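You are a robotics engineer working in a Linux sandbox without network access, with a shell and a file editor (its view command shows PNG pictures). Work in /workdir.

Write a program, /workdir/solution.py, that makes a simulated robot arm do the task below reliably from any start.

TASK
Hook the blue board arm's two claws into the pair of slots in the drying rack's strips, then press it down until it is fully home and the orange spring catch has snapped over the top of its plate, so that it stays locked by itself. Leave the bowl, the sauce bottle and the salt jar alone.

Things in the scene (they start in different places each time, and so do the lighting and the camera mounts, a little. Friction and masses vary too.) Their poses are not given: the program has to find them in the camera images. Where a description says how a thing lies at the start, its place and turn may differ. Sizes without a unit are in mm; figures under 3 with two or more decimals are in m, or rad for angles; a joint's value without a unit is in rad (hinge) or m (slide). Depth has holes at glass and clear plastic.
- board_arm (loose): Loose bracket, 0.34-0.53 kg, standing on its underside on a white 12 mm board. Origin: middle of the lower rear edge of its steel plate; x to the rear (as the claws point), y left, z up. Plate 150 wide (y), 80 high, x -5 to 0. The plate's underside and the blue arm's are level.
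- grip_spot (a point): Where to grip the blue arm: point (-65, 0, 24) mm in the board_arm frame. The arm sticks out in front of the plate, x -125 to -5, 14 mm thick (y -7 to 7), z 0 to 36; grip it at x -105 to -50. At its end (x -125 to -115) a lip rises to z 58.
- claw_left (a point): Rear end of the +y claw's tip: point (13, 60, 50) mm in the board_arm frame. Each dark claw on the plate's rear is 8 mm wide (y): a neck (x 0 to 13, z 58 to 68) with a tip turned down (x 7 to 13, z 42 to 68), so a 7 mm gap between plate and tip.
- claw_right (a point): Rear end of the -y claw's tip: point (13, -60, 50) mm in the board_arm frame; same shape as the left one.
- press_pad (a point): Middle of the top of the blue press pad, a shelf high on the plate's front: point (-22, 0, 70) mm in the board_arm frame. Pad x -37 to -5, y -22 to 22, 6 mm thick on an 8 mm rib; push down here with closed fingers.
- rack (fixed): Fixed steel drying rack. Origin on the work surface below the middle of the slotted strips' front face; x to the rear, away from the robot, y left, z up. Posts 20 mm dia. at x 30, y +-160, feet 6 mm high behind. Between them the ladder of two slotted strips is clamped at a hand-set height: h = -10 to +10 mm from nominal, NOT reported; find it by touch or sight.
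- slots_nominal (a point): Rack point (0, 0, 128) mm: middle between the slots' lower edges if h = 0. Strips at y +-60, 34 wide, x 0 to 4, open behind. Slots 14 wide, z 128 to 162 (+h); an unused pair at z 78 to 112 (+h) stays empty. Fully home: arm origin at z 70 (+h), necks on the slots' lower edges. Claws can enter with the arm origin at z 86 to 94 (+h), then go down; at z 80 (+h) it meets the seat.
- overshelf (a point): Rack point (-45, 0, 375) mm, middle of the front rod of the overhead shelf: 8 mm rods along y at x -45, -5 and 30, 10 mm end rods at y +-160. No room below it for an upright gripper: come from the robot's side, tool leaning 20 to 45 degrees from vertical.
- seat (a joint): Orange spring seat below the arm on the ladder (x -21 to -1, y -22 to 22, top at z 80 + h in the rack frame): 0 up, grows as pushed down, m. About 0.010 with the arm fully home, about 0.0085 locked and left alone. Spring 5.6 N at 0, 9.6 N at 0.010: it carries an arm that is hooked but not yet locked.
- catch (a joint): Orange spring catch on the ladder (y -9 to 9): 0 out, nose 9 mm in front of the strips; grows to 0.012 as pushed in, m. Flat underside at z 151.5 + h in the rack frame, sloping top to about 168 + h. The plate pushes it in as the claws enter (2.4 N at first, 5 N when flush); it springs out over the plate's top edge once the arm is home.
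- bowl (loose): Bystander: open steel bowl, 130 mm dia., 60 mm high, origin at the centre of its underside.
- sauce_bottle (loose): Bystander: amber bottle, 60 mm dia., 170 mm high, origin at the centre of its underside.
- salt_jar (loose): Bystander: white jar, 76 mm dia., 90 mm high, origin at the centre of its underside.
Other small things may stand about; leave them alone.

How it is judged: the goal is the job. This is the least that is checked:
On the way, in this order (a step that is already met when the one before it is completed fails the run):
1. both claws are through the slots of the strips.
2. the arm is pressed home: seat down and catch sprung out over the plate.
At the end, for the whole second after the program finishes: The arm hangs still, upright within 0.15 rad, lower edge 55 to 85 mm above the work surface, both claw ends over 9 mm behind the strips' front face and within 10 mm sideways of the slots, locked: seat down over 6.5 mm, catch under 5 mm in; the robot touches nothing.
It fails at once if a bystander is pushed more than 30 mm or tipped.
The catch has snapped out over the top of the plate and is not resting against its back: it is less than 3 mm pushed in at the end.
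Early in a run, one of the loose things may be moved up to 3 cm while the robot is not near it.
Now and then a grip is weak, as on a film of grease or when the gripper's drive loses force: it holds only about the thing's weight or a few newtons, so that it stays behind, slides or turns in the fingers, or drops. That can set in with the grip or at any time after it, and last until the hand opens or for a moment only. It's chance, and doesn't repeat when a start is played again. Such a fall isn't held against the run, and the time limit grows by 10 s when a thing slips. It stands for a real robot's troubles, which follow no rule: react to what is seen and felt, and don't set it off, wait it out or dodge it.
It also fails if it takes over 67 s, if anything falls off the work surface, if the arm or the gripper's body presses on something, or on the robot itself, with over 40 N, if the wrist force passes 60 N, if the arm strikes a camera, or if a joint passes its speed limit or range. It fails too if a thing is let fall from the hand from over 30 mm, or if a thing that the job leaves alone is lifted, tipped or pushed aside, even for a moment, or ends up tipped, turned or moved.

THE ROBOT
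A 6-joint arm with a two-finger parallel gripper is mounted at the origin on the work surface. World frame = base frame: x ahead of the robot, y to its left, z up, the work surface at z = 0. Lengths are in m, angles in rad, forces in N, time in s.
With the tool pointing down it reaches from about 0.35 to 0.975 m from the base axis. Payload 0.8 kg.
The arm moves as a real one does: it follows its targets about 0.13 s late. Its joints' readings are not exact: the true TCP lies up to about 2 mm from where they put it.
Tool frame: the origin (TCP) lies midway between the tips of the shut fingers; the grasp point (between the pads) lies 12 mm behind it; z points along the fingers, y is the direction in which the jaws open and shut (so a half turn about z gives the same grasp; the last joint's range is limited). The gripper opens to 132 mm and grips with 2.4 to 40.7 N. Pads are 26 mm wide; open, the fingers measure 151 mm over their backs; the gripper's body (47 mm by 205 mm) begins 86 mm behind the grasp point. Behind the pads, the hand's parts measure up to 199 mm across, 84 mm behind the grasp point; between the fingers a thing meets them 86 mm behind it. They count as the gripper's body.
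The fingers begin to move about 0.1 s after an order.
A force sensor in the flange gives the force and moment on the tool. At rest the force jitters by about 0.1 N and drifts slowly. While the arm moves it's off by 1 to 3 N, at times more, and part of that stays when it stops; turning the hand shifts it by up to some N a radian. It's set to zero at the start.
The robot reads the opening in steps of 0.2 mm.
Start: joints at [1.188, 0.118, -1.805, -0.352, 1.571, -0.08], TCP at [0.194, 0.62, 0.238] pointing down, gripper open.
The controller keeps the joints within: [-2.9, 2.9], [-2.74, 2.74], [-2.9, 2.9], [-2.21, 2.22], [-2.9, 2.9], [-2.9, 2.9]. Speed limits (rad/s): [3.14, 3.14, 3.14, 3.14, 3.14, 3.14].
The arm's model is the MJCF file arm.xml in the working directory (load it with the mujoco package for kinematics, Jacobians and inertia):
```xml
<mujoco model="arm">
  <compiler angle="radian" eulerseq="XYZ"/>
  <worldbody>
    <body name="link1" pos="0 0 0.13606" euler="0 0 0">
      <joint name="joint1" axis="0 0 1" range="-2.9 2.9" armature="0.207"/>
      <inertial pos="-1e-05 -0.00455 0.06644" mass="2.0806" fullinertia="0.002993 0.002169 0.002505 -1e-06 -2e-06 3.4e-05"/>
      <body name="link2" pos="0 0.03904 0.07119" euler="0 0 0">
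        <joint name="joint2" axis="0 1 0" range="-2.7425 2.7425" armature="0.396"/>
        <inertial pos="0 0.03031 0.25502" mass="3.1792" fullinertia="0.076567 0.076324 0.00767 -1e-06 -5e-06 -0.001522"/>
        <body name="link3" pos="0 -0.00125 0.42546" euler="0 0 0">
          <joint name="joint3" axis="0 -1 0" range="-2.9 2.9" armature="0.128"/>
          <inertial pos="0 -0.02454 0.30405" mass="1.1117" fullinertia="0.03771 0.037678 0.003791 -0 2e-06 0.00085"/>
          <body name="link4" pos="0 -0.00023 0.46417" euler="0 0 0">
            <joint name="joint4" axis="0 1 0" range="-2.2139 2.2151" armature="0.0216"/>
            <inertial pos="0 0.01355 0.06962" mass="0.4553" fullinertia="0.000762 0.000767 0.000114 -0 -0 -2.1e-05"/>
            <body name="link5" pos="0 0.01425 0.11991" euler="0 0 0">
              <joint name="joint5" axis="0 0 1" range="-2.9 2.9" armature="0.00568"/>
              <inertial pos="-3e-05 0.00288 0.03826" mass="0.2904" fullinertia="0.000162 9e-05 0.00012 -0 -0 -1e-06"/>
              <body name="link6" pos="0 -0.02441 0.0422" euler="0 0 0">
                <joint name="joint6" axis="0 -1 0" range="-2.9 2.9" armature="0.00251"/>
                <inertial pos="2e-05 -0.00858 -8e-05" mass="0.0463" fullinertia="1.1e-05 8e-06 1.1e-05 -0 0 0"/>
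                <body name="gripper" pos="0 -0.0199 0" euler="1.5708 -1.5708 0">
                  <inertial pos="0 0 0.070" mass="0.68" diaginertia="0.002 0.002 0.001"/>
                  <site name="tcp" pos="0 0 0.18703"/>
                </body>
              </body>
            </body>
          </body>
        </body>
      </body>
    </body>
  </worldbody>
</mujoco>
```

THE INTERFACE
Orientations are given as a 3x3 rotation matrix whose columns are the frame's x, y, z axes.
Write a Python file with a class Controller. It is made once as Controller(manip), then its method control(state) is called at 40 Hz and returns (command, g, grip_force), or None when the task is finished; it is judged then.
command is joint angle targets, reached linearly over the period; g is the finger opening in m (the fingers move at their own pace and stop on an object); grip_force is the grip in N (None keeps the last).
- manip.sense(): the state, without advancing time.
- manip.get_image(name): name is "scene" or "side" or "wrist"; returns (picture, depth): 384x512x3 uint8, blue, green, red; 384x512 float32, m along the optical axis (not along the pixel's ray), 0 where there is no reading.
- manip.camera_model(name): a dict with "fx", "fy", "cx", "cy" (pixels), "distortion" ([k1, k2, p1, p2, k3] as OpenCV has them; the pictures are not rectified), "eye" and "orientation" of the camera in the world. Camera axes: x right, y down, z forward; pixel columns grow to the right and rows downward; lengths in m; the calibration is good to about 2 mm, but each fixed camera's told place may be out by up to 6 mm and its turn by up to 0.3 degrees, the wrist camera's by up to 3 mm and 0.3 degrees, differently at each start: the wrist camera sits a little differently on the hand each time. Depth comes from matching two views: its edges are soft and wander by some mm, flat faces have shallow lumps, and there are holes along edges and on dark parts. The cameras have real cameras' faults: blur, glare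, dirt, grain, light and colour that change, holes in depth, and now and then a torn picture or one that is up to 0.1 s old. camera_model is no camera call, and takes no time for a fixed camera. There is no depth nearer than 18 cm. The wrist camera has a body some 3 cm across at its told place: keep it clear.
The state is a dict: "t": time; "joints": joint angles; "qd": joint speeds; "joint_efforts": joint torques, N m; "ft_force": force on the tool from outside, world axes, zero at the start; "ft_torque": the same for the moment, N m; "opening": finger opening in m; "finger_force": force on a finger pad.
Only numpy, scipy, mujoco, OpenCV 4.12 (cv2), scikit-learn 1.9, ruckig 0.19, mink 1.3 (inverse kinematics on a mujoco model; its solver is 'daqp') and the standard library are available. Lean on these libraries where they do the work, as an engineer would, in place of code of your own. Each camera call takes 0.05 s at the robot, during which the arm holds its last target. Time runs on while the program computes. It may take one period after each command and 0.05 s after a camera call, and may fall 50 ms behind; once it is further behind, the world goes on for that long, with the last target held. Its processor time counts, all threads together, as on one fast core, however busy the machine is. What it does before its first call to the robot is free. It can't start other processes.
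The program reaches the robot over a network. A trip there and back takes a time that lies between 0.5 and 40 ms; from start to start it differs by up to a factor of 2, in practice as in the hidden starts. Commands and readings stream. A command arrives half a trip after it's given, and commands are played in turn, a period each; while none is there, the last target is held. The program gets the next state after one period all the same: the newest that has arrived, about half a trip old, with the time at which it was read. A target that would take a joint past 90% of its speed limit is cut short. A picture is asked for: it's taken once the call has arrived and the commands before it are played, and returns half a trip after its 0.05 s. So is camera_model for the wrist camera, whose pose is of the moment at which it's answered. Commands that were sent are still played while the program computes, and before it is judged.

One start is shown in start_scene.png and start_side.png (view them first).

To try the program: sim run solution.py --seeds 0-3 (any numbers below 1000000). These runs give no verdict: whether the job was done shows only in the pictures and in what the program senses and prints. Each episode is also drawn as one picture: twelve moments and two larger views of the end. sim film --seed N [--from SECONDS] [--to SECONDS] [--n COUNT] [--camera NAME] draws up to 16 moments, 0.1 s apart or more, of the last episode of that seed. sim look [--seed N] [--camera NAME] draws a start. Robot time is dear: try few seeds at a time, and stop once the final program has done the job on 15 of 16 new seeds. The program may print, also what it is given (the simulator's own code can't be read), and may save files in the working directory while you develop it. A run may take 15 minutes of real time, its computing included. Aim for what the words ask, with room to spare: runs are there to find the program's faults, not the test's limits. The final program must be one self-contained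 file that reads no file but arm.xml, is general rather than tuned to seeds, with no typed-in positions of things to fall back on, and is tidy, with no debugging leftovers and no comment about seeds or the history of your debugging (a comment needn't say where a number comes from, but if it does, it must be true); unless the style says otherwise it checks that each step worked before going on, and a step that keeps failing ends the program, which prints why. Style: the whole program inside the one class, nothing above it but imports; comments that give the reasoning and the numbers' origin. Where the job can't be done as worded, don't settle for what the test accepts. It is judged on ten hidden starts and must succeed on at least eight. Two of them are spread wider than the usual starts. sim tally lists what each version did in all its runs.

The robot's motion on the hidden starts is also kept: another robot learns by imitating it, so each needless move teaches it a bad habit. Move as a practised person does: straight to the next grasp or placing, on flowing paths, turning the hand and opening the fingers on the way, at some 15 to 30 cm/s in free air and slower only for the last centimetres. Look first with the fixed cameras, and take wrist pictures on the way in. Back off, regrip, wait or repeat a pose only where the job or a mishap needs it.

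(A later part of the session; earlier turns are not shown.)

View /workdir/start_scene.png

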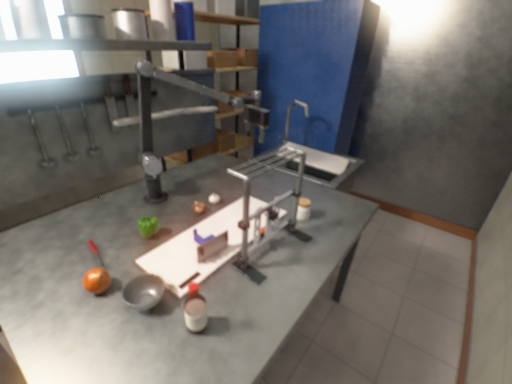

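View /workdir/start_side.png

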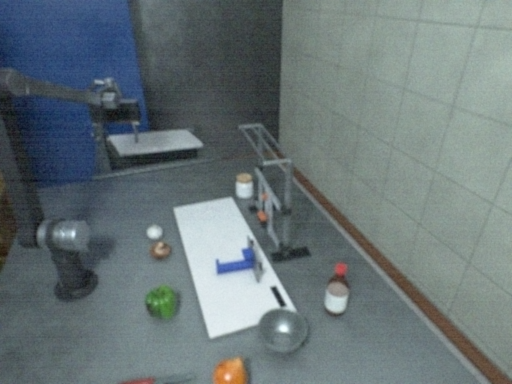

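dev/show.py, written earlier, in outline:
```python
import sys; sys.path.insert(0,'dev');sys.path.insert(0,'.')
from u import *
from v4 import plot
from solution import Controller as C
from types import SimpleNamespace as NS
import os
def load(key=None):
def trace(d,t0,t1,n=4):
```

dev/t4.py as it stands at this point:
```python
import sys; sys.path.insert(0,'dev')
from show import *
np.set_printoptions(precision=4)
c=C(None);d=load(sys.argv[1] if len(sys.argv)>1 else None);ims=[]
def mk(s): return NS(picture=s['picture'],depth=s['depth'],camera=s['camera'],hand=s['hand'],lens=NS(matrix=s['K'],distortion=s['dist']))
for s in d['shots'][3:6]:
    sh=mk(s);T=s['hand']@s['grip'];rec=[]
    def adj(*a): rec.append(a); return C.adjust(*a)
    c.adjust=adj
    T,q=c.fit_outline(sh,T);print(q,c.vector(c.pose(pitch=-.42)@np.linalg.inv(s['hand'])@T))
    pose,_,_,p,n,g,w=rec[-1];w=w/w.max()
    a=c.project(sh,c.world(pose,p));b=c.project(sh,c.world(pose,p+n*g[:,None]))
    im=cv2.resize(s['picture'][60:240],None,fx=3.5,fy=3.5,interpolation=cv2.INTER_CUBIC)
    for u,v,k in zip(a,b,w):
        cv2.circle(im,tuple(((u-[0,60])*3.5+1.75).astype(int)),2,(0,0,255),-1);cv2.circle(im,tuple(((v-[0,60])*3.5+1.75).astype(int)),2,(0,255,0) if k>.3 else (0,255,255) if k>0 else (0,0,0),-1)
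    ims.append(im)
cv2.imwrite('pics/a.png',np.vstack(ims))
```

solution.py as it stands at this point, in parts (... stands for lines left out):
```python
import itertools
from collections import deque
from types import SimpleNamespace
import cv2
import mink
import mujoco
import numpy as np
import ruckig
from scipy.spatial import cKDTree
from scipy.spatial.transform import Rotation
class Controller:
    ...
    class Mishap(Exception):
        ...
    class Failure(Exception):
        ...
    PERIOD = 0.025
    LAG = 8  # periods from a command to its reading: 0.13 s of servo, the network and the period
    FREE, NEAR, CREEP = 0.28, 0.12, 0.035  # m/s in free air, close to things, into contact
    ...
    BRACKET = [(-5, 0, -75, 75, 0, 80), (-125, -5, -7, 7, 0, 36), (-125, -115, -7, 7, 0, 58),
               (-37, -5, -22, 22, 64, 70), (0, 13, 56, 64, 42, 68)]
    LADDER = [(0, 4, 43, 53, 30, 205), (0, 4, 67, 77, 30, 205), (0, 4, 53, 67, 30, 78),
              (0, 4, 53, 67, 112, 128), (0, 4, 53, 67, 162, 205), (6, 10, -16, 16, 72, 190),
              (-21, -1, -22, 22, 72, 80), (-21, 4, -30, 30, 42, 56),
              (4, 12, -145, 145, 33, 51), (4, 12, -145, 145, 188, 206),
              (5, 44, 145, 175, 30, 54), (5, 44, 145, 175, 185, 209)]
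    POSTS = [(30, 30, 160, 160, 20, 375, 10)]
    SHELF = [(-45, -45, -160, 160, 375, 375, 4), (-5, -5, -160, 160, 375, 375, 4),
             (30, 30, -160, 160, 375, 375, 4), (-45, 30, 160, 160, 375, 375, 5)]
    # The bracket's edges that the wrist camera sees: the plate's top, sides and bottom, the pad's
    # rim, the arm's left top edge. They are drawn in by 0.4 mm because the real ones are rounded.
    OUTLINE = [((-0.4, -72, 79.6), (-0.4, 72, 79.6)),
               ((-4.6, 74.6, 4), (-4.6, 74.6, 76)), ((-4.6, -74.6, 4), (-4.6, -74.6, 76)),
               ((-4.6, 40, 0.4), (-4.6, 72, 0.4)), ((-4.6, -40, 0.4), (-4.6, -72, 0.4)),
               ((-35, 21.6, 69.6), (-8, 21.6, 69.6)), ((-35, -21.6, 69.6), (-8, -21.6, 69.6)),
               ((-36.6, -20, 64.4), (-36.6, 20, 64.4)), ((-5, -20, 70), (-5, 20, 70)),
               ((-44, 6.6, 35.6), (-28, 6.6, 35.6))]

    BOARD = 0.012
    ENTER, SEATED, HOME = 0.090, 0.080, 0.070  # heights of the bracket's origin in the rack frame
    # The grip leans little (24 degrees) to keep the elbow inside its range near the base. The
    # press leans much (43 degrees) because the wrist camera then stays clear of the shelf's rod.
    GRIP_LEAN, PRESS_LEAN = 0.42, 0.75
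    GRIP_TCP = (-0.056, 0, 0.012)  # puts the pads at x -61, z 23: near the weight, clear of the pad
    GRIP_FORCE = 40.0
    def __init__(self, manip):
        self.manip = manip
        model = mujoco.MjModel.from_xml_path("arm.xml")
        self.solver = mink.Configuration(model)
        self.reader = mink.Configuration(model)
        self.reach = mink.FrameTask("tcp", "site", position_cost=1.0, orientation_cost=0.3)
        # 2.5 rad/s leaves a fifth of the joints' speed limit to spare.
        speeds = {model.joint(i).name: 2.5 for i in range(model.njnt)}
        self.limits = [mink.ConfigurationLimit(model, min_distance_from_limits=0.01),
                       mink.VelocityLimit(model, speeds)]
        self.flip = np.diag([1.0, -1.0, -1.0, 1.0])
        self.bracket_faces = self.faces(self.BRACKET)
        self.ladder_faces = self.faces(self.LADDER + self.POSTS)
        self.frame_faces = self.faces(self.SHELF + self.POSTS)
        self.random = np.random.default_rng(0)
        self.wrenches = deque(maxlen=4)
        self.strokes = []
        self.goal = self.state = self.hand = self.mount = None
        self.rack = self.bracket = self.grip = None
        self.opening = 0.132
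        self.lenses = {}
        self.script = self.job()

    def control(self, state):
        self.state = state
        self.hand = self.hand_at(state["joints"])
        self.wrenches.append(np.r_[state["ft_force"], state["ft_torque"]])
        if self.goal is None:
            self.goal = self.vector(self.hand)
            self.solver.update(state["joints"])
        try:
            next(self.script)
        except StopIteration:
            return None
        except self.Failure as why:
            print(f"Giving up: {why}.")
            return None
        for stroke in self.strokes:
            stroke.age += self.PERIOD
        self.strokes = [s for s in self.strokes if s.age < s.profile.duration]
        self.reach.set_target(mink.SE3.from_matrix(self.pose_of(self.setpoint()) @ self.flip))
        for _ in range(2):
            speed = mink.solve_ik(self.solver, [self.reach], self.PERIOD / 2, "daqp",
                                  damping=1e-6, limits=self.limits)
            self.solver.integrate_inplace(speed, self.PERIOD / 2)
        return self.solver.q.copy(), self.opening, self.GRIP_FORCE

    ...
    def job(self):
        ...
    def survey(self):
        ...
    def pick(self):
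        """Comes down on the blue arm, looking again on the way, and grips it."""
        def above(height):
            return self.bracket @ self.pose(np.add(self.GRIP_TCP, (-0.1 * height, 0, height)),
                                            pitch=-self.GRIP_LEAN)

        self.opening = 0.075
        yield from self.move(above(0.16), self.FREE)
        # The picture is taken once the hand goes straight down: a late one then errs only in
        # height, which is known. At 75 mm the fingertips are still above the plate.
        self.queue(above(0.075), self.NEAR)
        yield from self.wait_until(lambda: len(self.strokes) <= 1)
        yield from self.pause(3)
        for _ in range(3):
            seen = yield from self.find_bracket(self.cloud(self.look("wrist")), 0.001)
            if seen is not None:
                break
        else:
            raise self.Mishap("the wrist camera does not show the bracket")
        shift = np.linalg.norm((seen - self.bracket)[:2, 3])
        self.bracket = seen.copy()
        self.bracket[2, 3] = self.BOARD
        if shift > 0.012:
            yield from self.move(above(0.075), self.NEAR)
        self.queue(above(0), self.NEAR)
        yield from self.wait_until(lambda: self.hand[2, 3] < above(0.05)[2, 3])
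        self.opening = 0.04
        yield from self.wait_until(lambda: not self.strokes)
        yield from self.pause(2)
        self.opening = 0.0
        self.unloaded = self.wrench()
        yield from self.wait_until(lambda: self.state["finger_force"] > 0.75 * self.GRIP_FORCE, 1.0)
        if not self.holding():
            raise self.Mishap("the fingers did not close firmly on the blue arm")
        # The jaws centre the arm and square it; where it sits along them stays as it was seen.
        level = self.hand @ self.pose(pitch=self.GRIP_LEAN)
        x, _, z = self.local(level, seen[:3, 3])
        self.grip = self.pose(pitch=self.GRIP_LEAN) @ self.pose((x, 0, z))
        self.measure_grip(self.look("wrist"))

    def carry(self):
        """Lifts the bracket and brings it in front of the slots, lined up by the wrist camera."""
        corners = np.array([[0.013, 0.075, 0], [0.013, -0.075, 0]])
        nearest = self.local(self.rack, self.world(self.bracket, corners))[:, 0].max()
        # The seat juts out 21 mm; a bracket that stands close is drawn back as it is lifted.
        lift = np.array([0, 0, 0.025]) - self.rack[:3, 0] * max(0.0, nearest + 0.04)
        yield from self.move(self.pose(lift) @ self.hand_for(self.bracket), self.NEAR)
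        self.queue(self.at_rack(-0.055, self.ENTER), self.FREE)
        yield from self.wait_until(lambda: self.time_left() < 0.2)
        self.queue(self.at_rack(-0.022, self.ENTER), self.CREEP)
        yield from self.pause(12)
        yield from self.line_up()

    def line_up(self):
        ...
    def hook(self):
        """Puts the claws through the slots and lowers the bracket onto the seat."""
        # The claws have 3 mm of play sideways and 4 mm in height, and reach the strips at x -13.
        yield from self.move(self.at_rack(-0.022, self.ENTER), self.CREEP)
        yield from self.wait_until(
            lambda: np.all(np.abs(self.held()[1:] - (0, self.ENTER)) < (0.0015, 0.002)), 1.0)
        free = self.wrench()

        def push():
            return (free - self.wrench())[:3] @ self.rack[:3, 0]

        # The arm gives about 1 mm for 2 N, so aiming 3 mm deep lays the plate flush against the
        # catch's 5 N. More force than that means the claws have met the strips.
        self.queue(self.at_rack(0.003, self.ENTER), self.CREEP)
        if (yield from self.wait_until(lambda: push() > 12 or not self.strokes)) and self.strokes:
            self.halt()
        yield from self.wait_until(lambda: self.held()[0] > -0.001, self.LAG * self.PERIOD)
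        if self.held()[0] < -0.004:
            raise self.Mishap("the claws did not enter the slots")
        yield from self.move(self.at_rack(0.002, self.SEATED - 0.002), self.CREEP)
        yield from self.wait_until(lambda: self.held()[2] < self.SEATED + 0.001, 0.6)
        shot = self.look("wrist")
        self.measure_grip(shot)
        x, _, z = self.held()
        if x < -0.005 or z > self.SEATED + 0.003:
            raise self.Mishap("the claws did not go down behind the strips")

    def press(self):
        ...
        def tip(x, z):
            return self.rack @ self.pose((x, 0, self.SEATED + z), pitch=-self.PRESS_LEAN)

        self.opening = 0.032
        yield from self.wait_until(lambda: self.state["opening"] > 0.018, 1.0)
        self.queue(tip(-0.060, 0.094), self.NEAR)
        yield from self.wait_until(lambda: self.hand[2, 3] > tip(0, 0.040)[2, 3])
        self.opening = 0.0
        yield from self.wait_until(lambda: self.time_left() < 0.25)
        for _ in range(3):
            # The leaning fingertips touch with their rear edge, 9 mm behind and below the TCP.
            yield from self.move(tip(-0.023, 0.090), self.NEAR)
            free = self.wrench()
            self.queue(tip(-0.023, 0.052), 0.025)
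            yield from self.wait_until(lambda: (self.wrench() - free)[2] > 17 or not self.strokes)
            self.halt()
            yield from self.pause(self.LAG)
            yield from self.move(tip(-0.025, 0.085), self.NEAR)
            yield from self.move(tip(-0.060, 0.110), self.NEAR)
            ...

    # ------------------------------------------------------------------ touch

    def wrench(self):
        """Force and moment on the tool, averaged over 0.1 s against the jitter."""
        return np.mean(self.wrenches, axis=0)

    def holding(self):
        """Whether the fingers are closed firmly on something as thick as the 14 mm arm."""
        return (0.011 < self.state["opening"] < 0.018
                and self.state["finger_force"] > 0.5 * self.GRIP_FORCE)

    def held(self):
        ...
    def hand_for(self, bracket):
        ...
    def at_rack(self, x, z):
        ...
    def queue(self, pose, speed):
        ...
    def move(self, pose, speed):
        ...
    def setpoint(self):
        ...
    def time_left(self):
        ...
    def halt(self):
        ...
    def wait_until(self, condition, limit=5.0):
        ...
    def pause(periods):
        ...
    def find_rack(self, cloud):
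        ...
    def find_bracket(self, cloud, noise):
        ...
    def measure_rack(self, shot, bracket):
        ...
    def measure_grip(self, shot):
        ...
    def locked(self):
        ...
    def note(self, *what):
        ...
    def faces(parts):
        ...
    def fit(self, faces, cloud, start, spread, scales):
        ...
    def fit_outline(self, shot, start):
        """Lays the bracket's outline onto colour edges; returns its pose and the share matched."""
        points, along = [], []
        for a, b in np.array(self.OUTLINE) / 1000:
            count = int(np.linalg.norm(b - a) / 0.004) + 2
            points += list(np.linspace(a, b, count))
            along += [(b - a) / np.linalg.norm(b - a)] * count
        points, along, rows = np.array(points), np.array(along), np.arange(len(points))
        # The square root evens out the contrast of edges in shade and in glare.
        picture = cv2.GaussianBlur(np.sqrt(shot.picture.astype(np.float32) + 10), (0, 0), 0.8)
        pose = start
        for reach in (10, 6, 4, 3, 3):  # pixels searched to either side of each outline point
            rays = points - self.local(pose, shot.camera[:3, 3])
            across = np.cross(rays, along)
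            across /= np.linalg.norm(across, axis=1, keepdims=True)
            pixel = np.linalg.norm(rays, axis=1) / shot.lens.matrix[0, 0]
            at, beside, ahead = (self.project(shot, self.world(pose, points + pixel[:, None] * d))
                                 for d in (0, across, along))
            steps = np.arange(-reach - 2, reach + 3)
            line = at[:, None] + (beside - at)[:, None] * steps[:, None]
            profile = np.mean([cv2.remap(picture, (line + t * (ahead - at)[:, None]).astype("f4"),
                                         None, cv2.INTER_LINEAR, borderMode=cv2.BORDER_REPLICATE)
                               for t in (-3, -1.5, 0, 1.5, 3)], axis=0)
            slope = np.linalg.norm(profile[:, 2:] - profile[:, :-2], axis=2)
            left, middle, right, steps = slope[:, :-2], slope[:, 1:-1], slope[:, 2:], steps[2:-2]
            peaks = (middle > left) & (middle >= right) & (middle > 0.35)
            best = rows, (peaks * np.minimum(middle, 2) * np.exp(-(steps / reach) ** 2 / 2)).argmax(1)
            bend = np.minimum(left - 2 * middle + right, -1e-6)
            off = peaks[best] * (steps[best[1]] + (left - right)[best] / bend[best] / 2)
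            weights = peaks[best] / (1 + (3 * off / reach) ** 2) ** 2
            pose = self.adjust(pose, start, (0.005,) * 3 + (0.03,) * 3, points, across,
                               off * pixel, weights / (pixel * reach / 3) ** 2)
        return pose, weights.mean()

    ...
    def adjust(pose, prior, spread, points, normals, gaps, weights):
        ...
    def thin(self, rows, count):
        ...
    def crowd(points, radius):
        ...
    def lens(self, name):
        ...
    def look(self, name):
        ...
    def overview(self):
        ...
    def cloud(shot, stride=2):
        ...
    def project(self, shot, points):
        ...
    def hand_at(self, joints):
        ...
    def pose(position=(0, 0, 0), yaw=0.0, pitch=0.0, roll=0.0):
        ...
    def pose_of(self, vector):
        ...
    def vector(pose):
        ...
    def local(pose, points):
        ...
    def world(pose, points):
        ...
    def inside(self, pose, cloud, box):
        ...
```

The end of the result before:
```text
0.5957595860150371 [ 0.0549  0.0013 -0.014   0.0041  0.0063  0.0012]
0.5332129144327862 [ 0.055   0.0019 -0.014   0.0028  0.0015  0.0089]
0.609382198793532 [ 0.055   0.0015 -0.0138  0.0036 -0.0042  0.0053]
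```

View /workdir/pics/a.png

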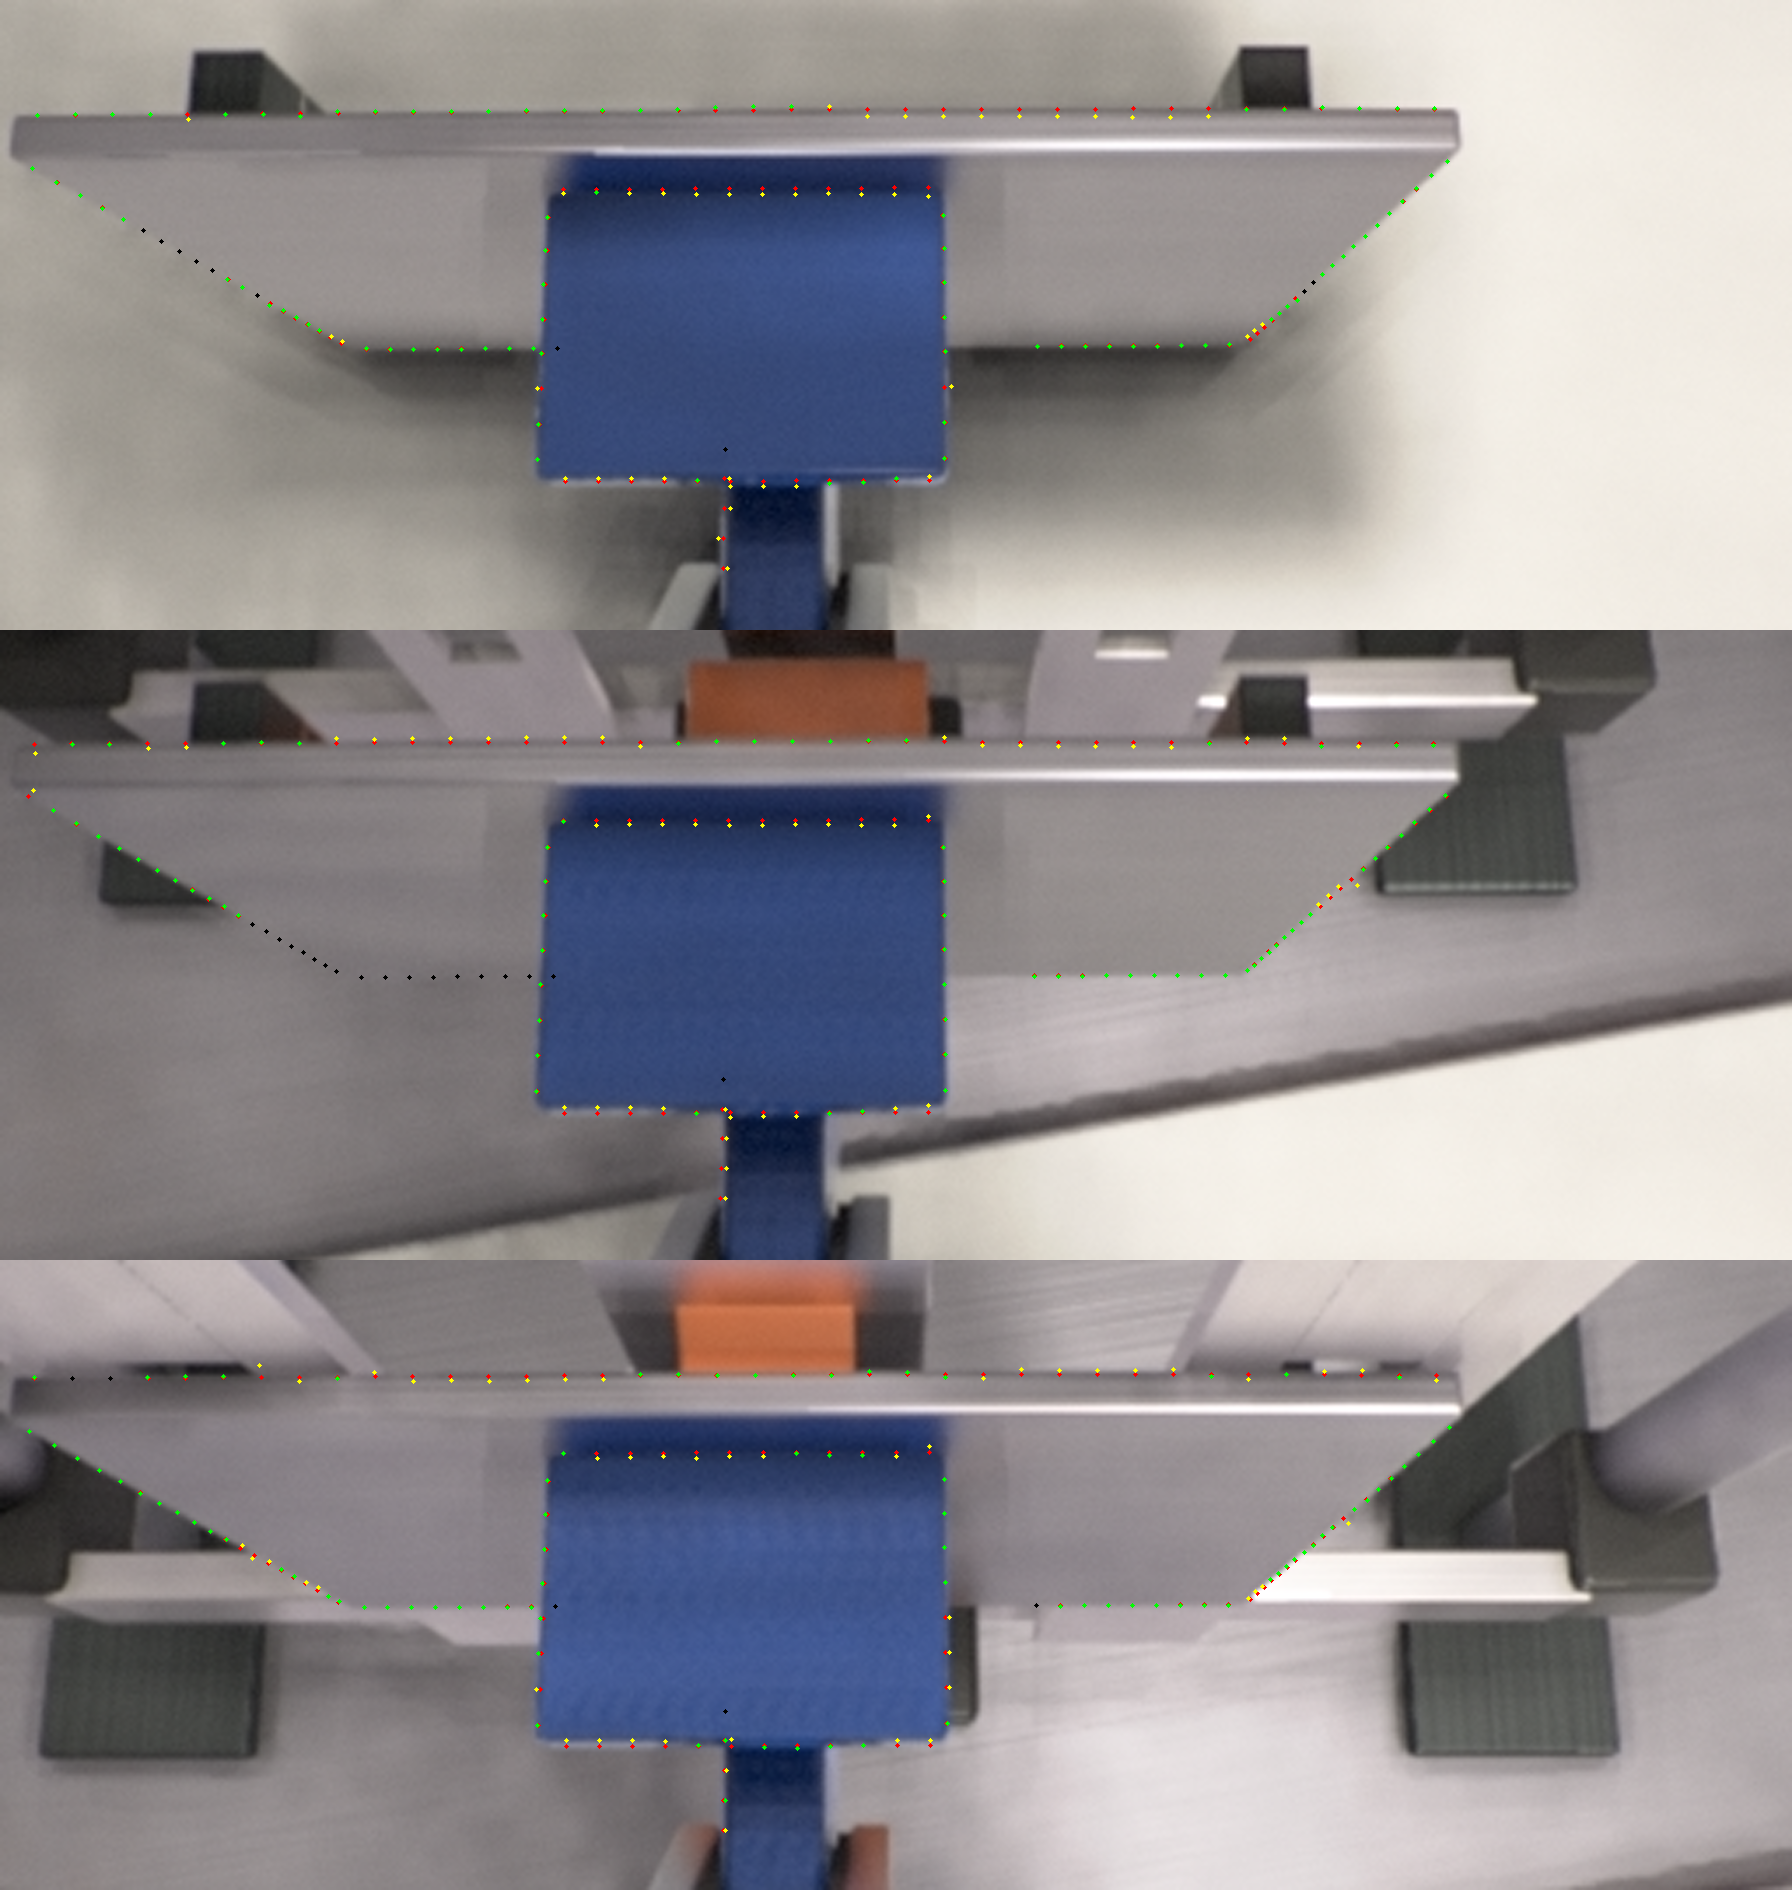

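```bash
cd /workdir; python - <<'E'
s=open('solution.py').read()
def rep(a,b):
    global s
    assert s.count(a)==1,a
    s=s.replace(a,b)
rep("""            weights = peaks[best] / (1 + (3 * off / reach) ** 2) ** 2
            pose = self.adjust(pose, start, (0.005,) * 3 + (0.03,) * 3, points, across,
                               off * pixel, weights / (pixel * reach / 3) ** 2)
        return pose, weights.mean()""","""            weights = peaks[best] / (1 + (2 * off / reach) ** 2) ** 2
            pose = self.adjust(pose, start, (0.005, 0.005, 0.005, 0.01, 0.03, 0.01), points, across,
                               off * pixel, weights / (pixel * reach / 2) ** 2)
        return pose, np.mean(peaks[best] & (np.abs(off) < 2))""")
rep("((-44, 6.6, 35.6), (-28, 6.6, 35.6))]","]")
rep("""((-5, -20, 70), (-5, 20, 70)),
               ]""","((-5.4, -20, 70), (-5.4, 20, 70))]")
rep("((-4.6, 40, 0.4), (-4.6, 72, 0.4)), ((-4.6, -40, 0.4)","((-4.6, 46, 0.4), (-4.6, 72, 0.4)), ((-4.6, -32, 0.4)")
rep("""        self.wrenches.append(np.r_[state["ft_force"], state["ft_torque"]])
""","""        self.wrenches.append(np.r_[state["ft_force"], state["ft_torque"]])
        self.track.append(self.hand[:3, 3])
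""")
rep("""        self.strokes = []
        self.goal =""","""        self.track = deque(maxlen=5)
        self.strokes = []
        self.watch = None
        self.goal =""")
rep("""        try:
            next(self.script)
""","""        trouble = self.watch and self.watch()
        try:
            self.script.throw(self.Mishap(trouble)) if trouble else next(self.script)
""")
rep("        self.unloaded = self.wrench()\n","        unloaded = self.moment()\n")
rep("""        self.measure_grip(self.look("wrist"))

""","""        self.measure_grip(self.look("wrist"))
        clear = self.hand[2, 3] + 0.012

        def watch():
            # Held level, the lightest bracket puts 0.4 N m on the flange (3.3 N at 0.12 m).
            if not self.holding():
                return "the fingers have lost their grip"
            if self.hand[2, 3] > clear and self.moment() - unloaded < 0.15:
                return "the hand does not carry the bracket's weight"
            return None

        self.watch = watch

""")
rep("""    def holding(self):""","""    def moment(self):
        \"\"\"The moment about the jaws' axis; a load ahead of the flange makes it grow.\"\"\"
        return self.wrench()[3:] @ self.hand[:3, 1]

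    def holding(self):""")
rep("""        yield from self.pause(12)
        yield from self.line_up()""","""        yield from self.pause(10)
        # A picture can be 0.1 s old, so the hand must not have swayed by over 1 mm in that time.
        yield from self.wait_until(
            lambda: np.ptp(self.local(self.rack, np.array(self.track)), axis=0)[1:].max() < 0.001, 1.0)
        yield from self.line_up()""")
rep("""        self.queue(self.at_rack(0.003, self.ENTER), self.CREEP)""","""        self.queue(self.at_rack(0.001, self.ENTER), self.CREEP)""")
rep("self.held()[0] > -0.001, self.LAG * self.PERIOD)","self.held()[0] > -0.0015, 0.5)")
rep("""        yield from self.move(self.at_rack(0.002, self.SEATED - 0.002), self.CREEP)
        yield from self.wait_until(lambda: self.held()[2] < self.SEATED + 0.001, 0.6)""","""        self.watch = None
        yield from self.move(self.at_rack(-0.001, self.SEATED + 0.001), self.CREEP)
        yield from self.wait_until(lambda: self.held()[2] < self.SEATED + 0.003, 0.6)""")
rep("z > self.SEATED + 0.003:","z > self.SEATED + 0.004:")
rep("""            yield from self.move(tip(-0.023, 0.090), self.NEAR)
            free = self.wrench()
            self.queue(tip(-0.023, 0.052), 0.025)
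            yield from self.wait_until(lambda: (self.wrench() - free)[2] > 17 or not self.strokes)
            self.halt()
            yield from self.pause(self.LAG)
            yield from self.move(tip(-0.025, 0.085), self.NEAR)
""","""            yield from self.move(tip(-0.024, 0.090), self.NEAR)
            free = self.wrench()
            self.queue(tip(-0.036, 0.042), self.CREEP)

            def home():
                force = (self.wrench() - free)[2]
                return force > 22 or force > 10 and self.hand[2, 3] < tip(0, 0.073)[2, 3]

            yield from self.wait_until(lambda: home() or not self.strokes)
            self.halt()
            yield from self.pause(4)
            yield from self.move(tip(-0.027, 0.085), self.NEAR)
""")
open('solution.py','w').write(s)
E
cat > dev/inj1.py <<'E'
import os,json
Log=Controller
class Controller(Log):
    def job(s):
        s.cfg=json.load(open('dev/inj.json'));s.t0=None;s.over=False
        try: yield from super().job()
        except s.Mishap as e:
            s.watch=None;s.note('MISHAP',str(e));s.halt();yield from s.pause(30)
            for n in ('wrist','side','scene'): s.look(n)
    def control(s,st):
        if getattr(s,'t0',None) is not None and not s.over: st=dict(st,finger_force=40.)
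        return super().control(st)
    def inject(s,r):
        if s.watch and s.t0 is None and eval(s.cfg['when'],dict(x=s.held()[0],z=s.held()[2])): s.t0=s.state['t'];s.note('WEAK')
        if s.t0 is not None and (r[1]>0 or s.state['t']>s.t0+s.cfg['dur']): s.over=True
        return (r[0],r[1],s.cfg['f']) if s.t0 is not None and not s.over else r
E
python dev/mk.py dev/inj1.py
for c in '{"when":"z>0.04","dur":9,"f":2.4}' '{"when":"x>-0.05","dur":9,"f":2.4}' '{"when":"x>-0.06 and z>0.08","dur":0.3,"f":4}'; do echo $c > dev/inj.json; sim run dev/run.py --seeds 0; i=$((i+1)); cp $(ls -t data/r_* | head -1) data/x$i.pkl; python - <<E
import sys; sys.path.insert(0,'dev')
from show import *
d=load();t=[n[0] for n in d['notes'] if n[1][0]=='WEAK'][0];trace(d,t,t+1.2,3);sheet(d,'pics/x$i.png',[-4,-3,-2])
E
done; python -c "
import cv2,numpy as np
cv2.imwrite('pics/a.png',np.vstack([cv2.imread('pics/x%d.png'%i) for i in (1,2,3)]))"
```

View /workdir/pics/a.png

```text
seed 0: ran (7.96 s, 0.13 s of it while the program computed)
  peaks (forces smoothed over 0.04 s; joint_speed as a share of its limit): {'wrist_N': 5.85, 'joint_speed': 0.42}
  printed:
    0.43 coarse rack [ 0.6871 -0.0526  0.0083 -0.1962  0.      0.    ] 0.5551
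    0.48 bracket [ 0.5019  0.1777  0.0149 -0.1723  0.     -0.    ] 0.4135 301 [np.float64(0.49), np.float64(0.32), np.float64(0.22), np.float64(0.18), np.float64(0.23), np.float64(0.23), np.float64(0.11), np.float64(0.45)]
    3.00 bracket [ 0.4994  0.1818  0.0127 -0.1384 -0.     -0.    ] 0.6674 1089 [np.float64(0.95), np.float64(0.78), np.float64(0.48), np.float64(0.44), np.float64(0.27), np.float64(0.42), np.float64(0.45), np.float64(0.95)]
    4.38 grip [ 0.0555  0.0004 -0.0109  0.0046 -0.0006  0.0007] 0.9489 [-0.2312  0.1935  0.0046]
    5.44 WEAK
    5.62 MISHAP the hand does not carry the bracket's weight
    key 258741 end 6.3667 mount [ 0.0744 -0.0155  0.1662 -1.5711 -0.0006  2.8764]
seed 0 drawn, picture: /workdir/pics/film_10_0.png
1 run
5.47 set [-202.3   99.8   68.7] is [-242.1  140.9   53.4] v268 F [ 4.1 -4.5 -1.8] M [-6 57 -6] o13.8 f40 cpu0 ['job:117']
5.54 set [-188.5   84.8   73.6] is [-226.6  124.4   59.8] v323 F [ 5.  -5.4  0.5] M [-20  30 -14] o14.1 f40 cpu2 ['job:117']
5.62 set [-179.2   74.7   76.8] is [-210.5  108.7   66.5] v302 F [ 6.1 -4.3  0. ] M [-13  -1 -13] o14.1 f40 cpu0 ['pause:345']
5.69 set [-179.2   74.7   76.8] is [-195.    94.    73.3] v290 F [ 5.  -4.1  5.2] M [ 6 14 -4] o14.1 f40 cpu0 ['pause:345']
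5.77 set [-179.2   74.7   76.8] is [-183.8   79.4   76.4] v230 F [ 7.6 -5.8 -0.2] M [-11  20 -11] o14.1 f40 cpu0 ['pause:345']
5.84 set [-179.2   74.7   76.8] is [-179.8   66.9   76.7] v116 F [ 7.1 -8.5 -1. ] M [-54  17 -32] o14.4 f40 cpu1 ['pause:345']
5.92 set [-179.2   74.7   76.8] is [-179.1   70.    77. ] v 64 F [ 7.  -7.   0.1] M [-29  12 -25] o14.3 f40 cpu0 ['pause:345']
5.99 set [-179.2   74.7   76.8] is [-179.8   74.8   76.9] v 32 F [ 5.9 -4.6  0.5] M [-18  16 -13] o13.9 f40 cpu1 ['pause:345']
6.07 set [-179.2   74.7   76.8] is [-180.    75.2   76.9] v  1 F [ 5.5 -5.7  0.6] M [-25  16 -15] o13.9 f40 cpu0 ['pause:345']
6.14 set [-179.2   74.7   76.8] is [-179.8   75.2   76.9] v  0 F [ 5.  -5.7  0.5] M [-25  28 -18] o13.9 f40 cpu0 ['pause:345']
6.22 set [-179.2   74.7   76.8] is [-179.8   75.2   77. ] v  1 F [ 5.  -6.1  0.4] M [-26  27 -16] o13.9 f40 cpu1 ['pause:345']
6.29 set [-179.2   74.7   76.8] is [-179.7   75.2   77. ] v  0 F [ 5.  -6.2  0.2] M [-26  29 -19] o13.9 f40 cpu0 ['pause:345']
seed 0: ran (6.96 s, 0.13 s of it while the program computed)
  peaks (forces smoothed over 0.04 s; joint_speed as a share of its limit): {'wrist_N': 2.32, 'joint_speed': 0.19}
  printed:
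    0.43 coarse rack [ 0.6871 -0.0525  0.0086 -0.1966  0.      0.    ] 0.5786
    0.48 bracket [ 0.5024  0.18    0.0147 -0.1514  0.     -0.    ] 0.4148 285 [np.float64(0.52), np.float64(0.46), np.float64(0.19), np.float64(0.13), np.float64(0.25), np.float64(0.24), np.float64(0.18), np.float64(0.52)]
    3.00 bracket [ 0.4996  0.1813  0.0133 -0.1388 -0.     -0.    ] 0.668 1091 [np.float64(0.96), np.float64(0.89), np.float64(0.41), np.float64(0.4), np.float64(0.26), np.float64(0.42), np.float64(0.45), np.float64(0.96)]
    4.38 grip [ 0.0553  0.0003 -0.0102  0.0052 -0.0019 -0.    ] 0.9489 [-0.2313  0.1929  0.0046]
    4.62 MISHAP the fingers have lost their grip
    key 258741 end 5.3667 mount [ 0.0745 -0.0155  0.1667 -1.5711 -0.0007  2.8774]
seed 0 drawn, picture: /workdir/pics/film_11_0.png
1 run
seed 0: ran (8.86 s, 0.18 s of it while the program computed)
  peaks (forces smoothed over 0.04 s; joint_speed as a share of its limit): {'wrist_N': 7.53, 'joint_speed': 0.28}
  printed:
    0.43 coarse rack [ 0.6871 -0.0526  0.0083 -0.1962  0.      0.    ] 0.5551
    0.48 bracket [ 0.5019  0.1777  0.0149 -0.1723  0.     -0.    ] 0.4135 301 [np.float64(0.49), np.float64(0.32), np.float64(0.22), np.float64(0.18), np.float64(0.23), np.float64(0.23), np.float64(0.11), np.float64(0.45)]
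    3.00 bracket [ 0.4994  0.1818  0.0127 -0.1384 -0.     -0.    ] 0.6674 1089 [np.float64(0.95), np.float64(0.78), np.float64(0.48), np.float64(0.44), np.float64(0.27), np.float64(0.42), np.float64(0.45), np.float64(0.95)]
    4.38 grip [ 0.0555  0.0004 -0.0109  0.0046 -0.0006  0.0007] 0.9489 [-0.2312  0.1935  0.0046]
    6.27 WEAK
    6.47 MISHAP the hand does not carry the bracket's weight
    key 258741 end 7.2167 mount [ 0.0744 -0.0155  0.1662 -1.5711 -0.0006  2.8764]
seed 0 drawn, picture: /workdir/pics/film_12_0.png
1 run
6.29 set [-105.    -0.1  100.9] is [-113.5   -0.3  100.8] v 78 F [ 4.8 -7.2 -0.9] M [-21  47 -17] o13.8 f40 cpu1 ['job:117']
6.37 set [-102.4   -0.1  100.9] is [-110.3    2.7  101.4] v 50 F [ 5.3 -5.9 -1.2] M [-10  37  -3] o14.1 f40 cpu1 ['job:117']
6.44 set [-99.7  -0.1 100.9] is [-106.4    2.1  102.8] v 54 F [ 6.  -5.2 -1.4] M [-21  12 -17] o14.1 f40 cpu2 ['job:117']
6.52 set [-99.7  -0.1 100.9] is [-103.5    2.6  102.3] v 38 F [ 6.9 -7.  -2.6] M [-18  13 -16] o14.1 f40 cpu0 ['pause:345']
6.59 set [-99.7  -0.1 100.9] is [-104.4    3.7   97.6] v 76 F [ 4.5 -4.8 -4. ] M [ -4  70 -12] o13.9 f40 cpu0 ['pause:345']
6.67 set [-99.7  -0.1 100.9] is [-105.4    2.3   95.5] v  7 F [ 4.5 -5.8 -4.2] M [-23  62 -14] o13.8 f40 cpu1 ['pause:345']
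6.74 set [-99.7  -0.1 100.9] is [-100.7    2.3  100.6] v119 F [ 5.6 -5.9 -0.5] M [-18   3 -14] o13.8 f40 cpu0 ['pause:345']
6.82 set [-99.7  -0.1 100.9] is [-98.    3.  103.1] v 16 F [ 6.6 -5.3 -1.4] M [-11   1 -11] o13.8 f40 cpu1 ['pause:345']
6.89 set [-99.7  -0.1 100.9] is [-99.4   1.9 101.3] v 44 F [ 5.4 -5.9 -1.4] M [-18  37 -15] o13.8 f40 cpu1 ['pause:345']
6.97 set [-99.7  -0.1 100.9] is [-99.    1.1 101.6] v 28 F [ 4.8 -6.  -2.3] M [-20  38 -15] o13.8 f40 cpu0 ['pause:345']
7.04 set [-99.7  -0.1 100.9] is [-97.9   0.6 103.1] v  7 F [ 5.9 -5.7 -1.2] M [-18  15 -13] o13.8 f40 cpu0 ['pause:345']
7.12 set [-99.7  -0.1 100.9] is [-99.2   0.2 101.3] v 28 F [ 5.1 -5.3 -1.8] M [-17  29 -13] o13.8 f40 cpu0 ['pause:345']
7.19 set [-99.7  -0.1 100.9] is [-98.7   0.  101.9] v 31 F [ 5.7 -5.1 -1.6] M [-16  25 -14] o13.8 f40 cpu0 ['pause:345']
Traceback (most recent call last):
  File "<stdin>", line 3, in <module>
IndexError: list index out of range
[ WARN:0@0.028] global loadsave.cpp:275 findDecoder imread_('pics/x2.png'): can't open/read file: check file path/integrity
Traceback (most recent call last):
  File "<string>", line 3, in <module>
    cv2.imwrite('pics/a.png',np.vstack([cv2.imread('pics/x%d.png'%i) for i in (1,2,3)]))
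                             ~~~~~~~~~^^^^^^^^^^^^^^^^^^^^^^^^^^^^^^^^^^^^^^^^^^^^^^^^^
ValueError: all the input arrays must have same number of dimensions, but the array at index 0 has 3 dimension(s) and the array at index 1 has 2 dimension(s)
```

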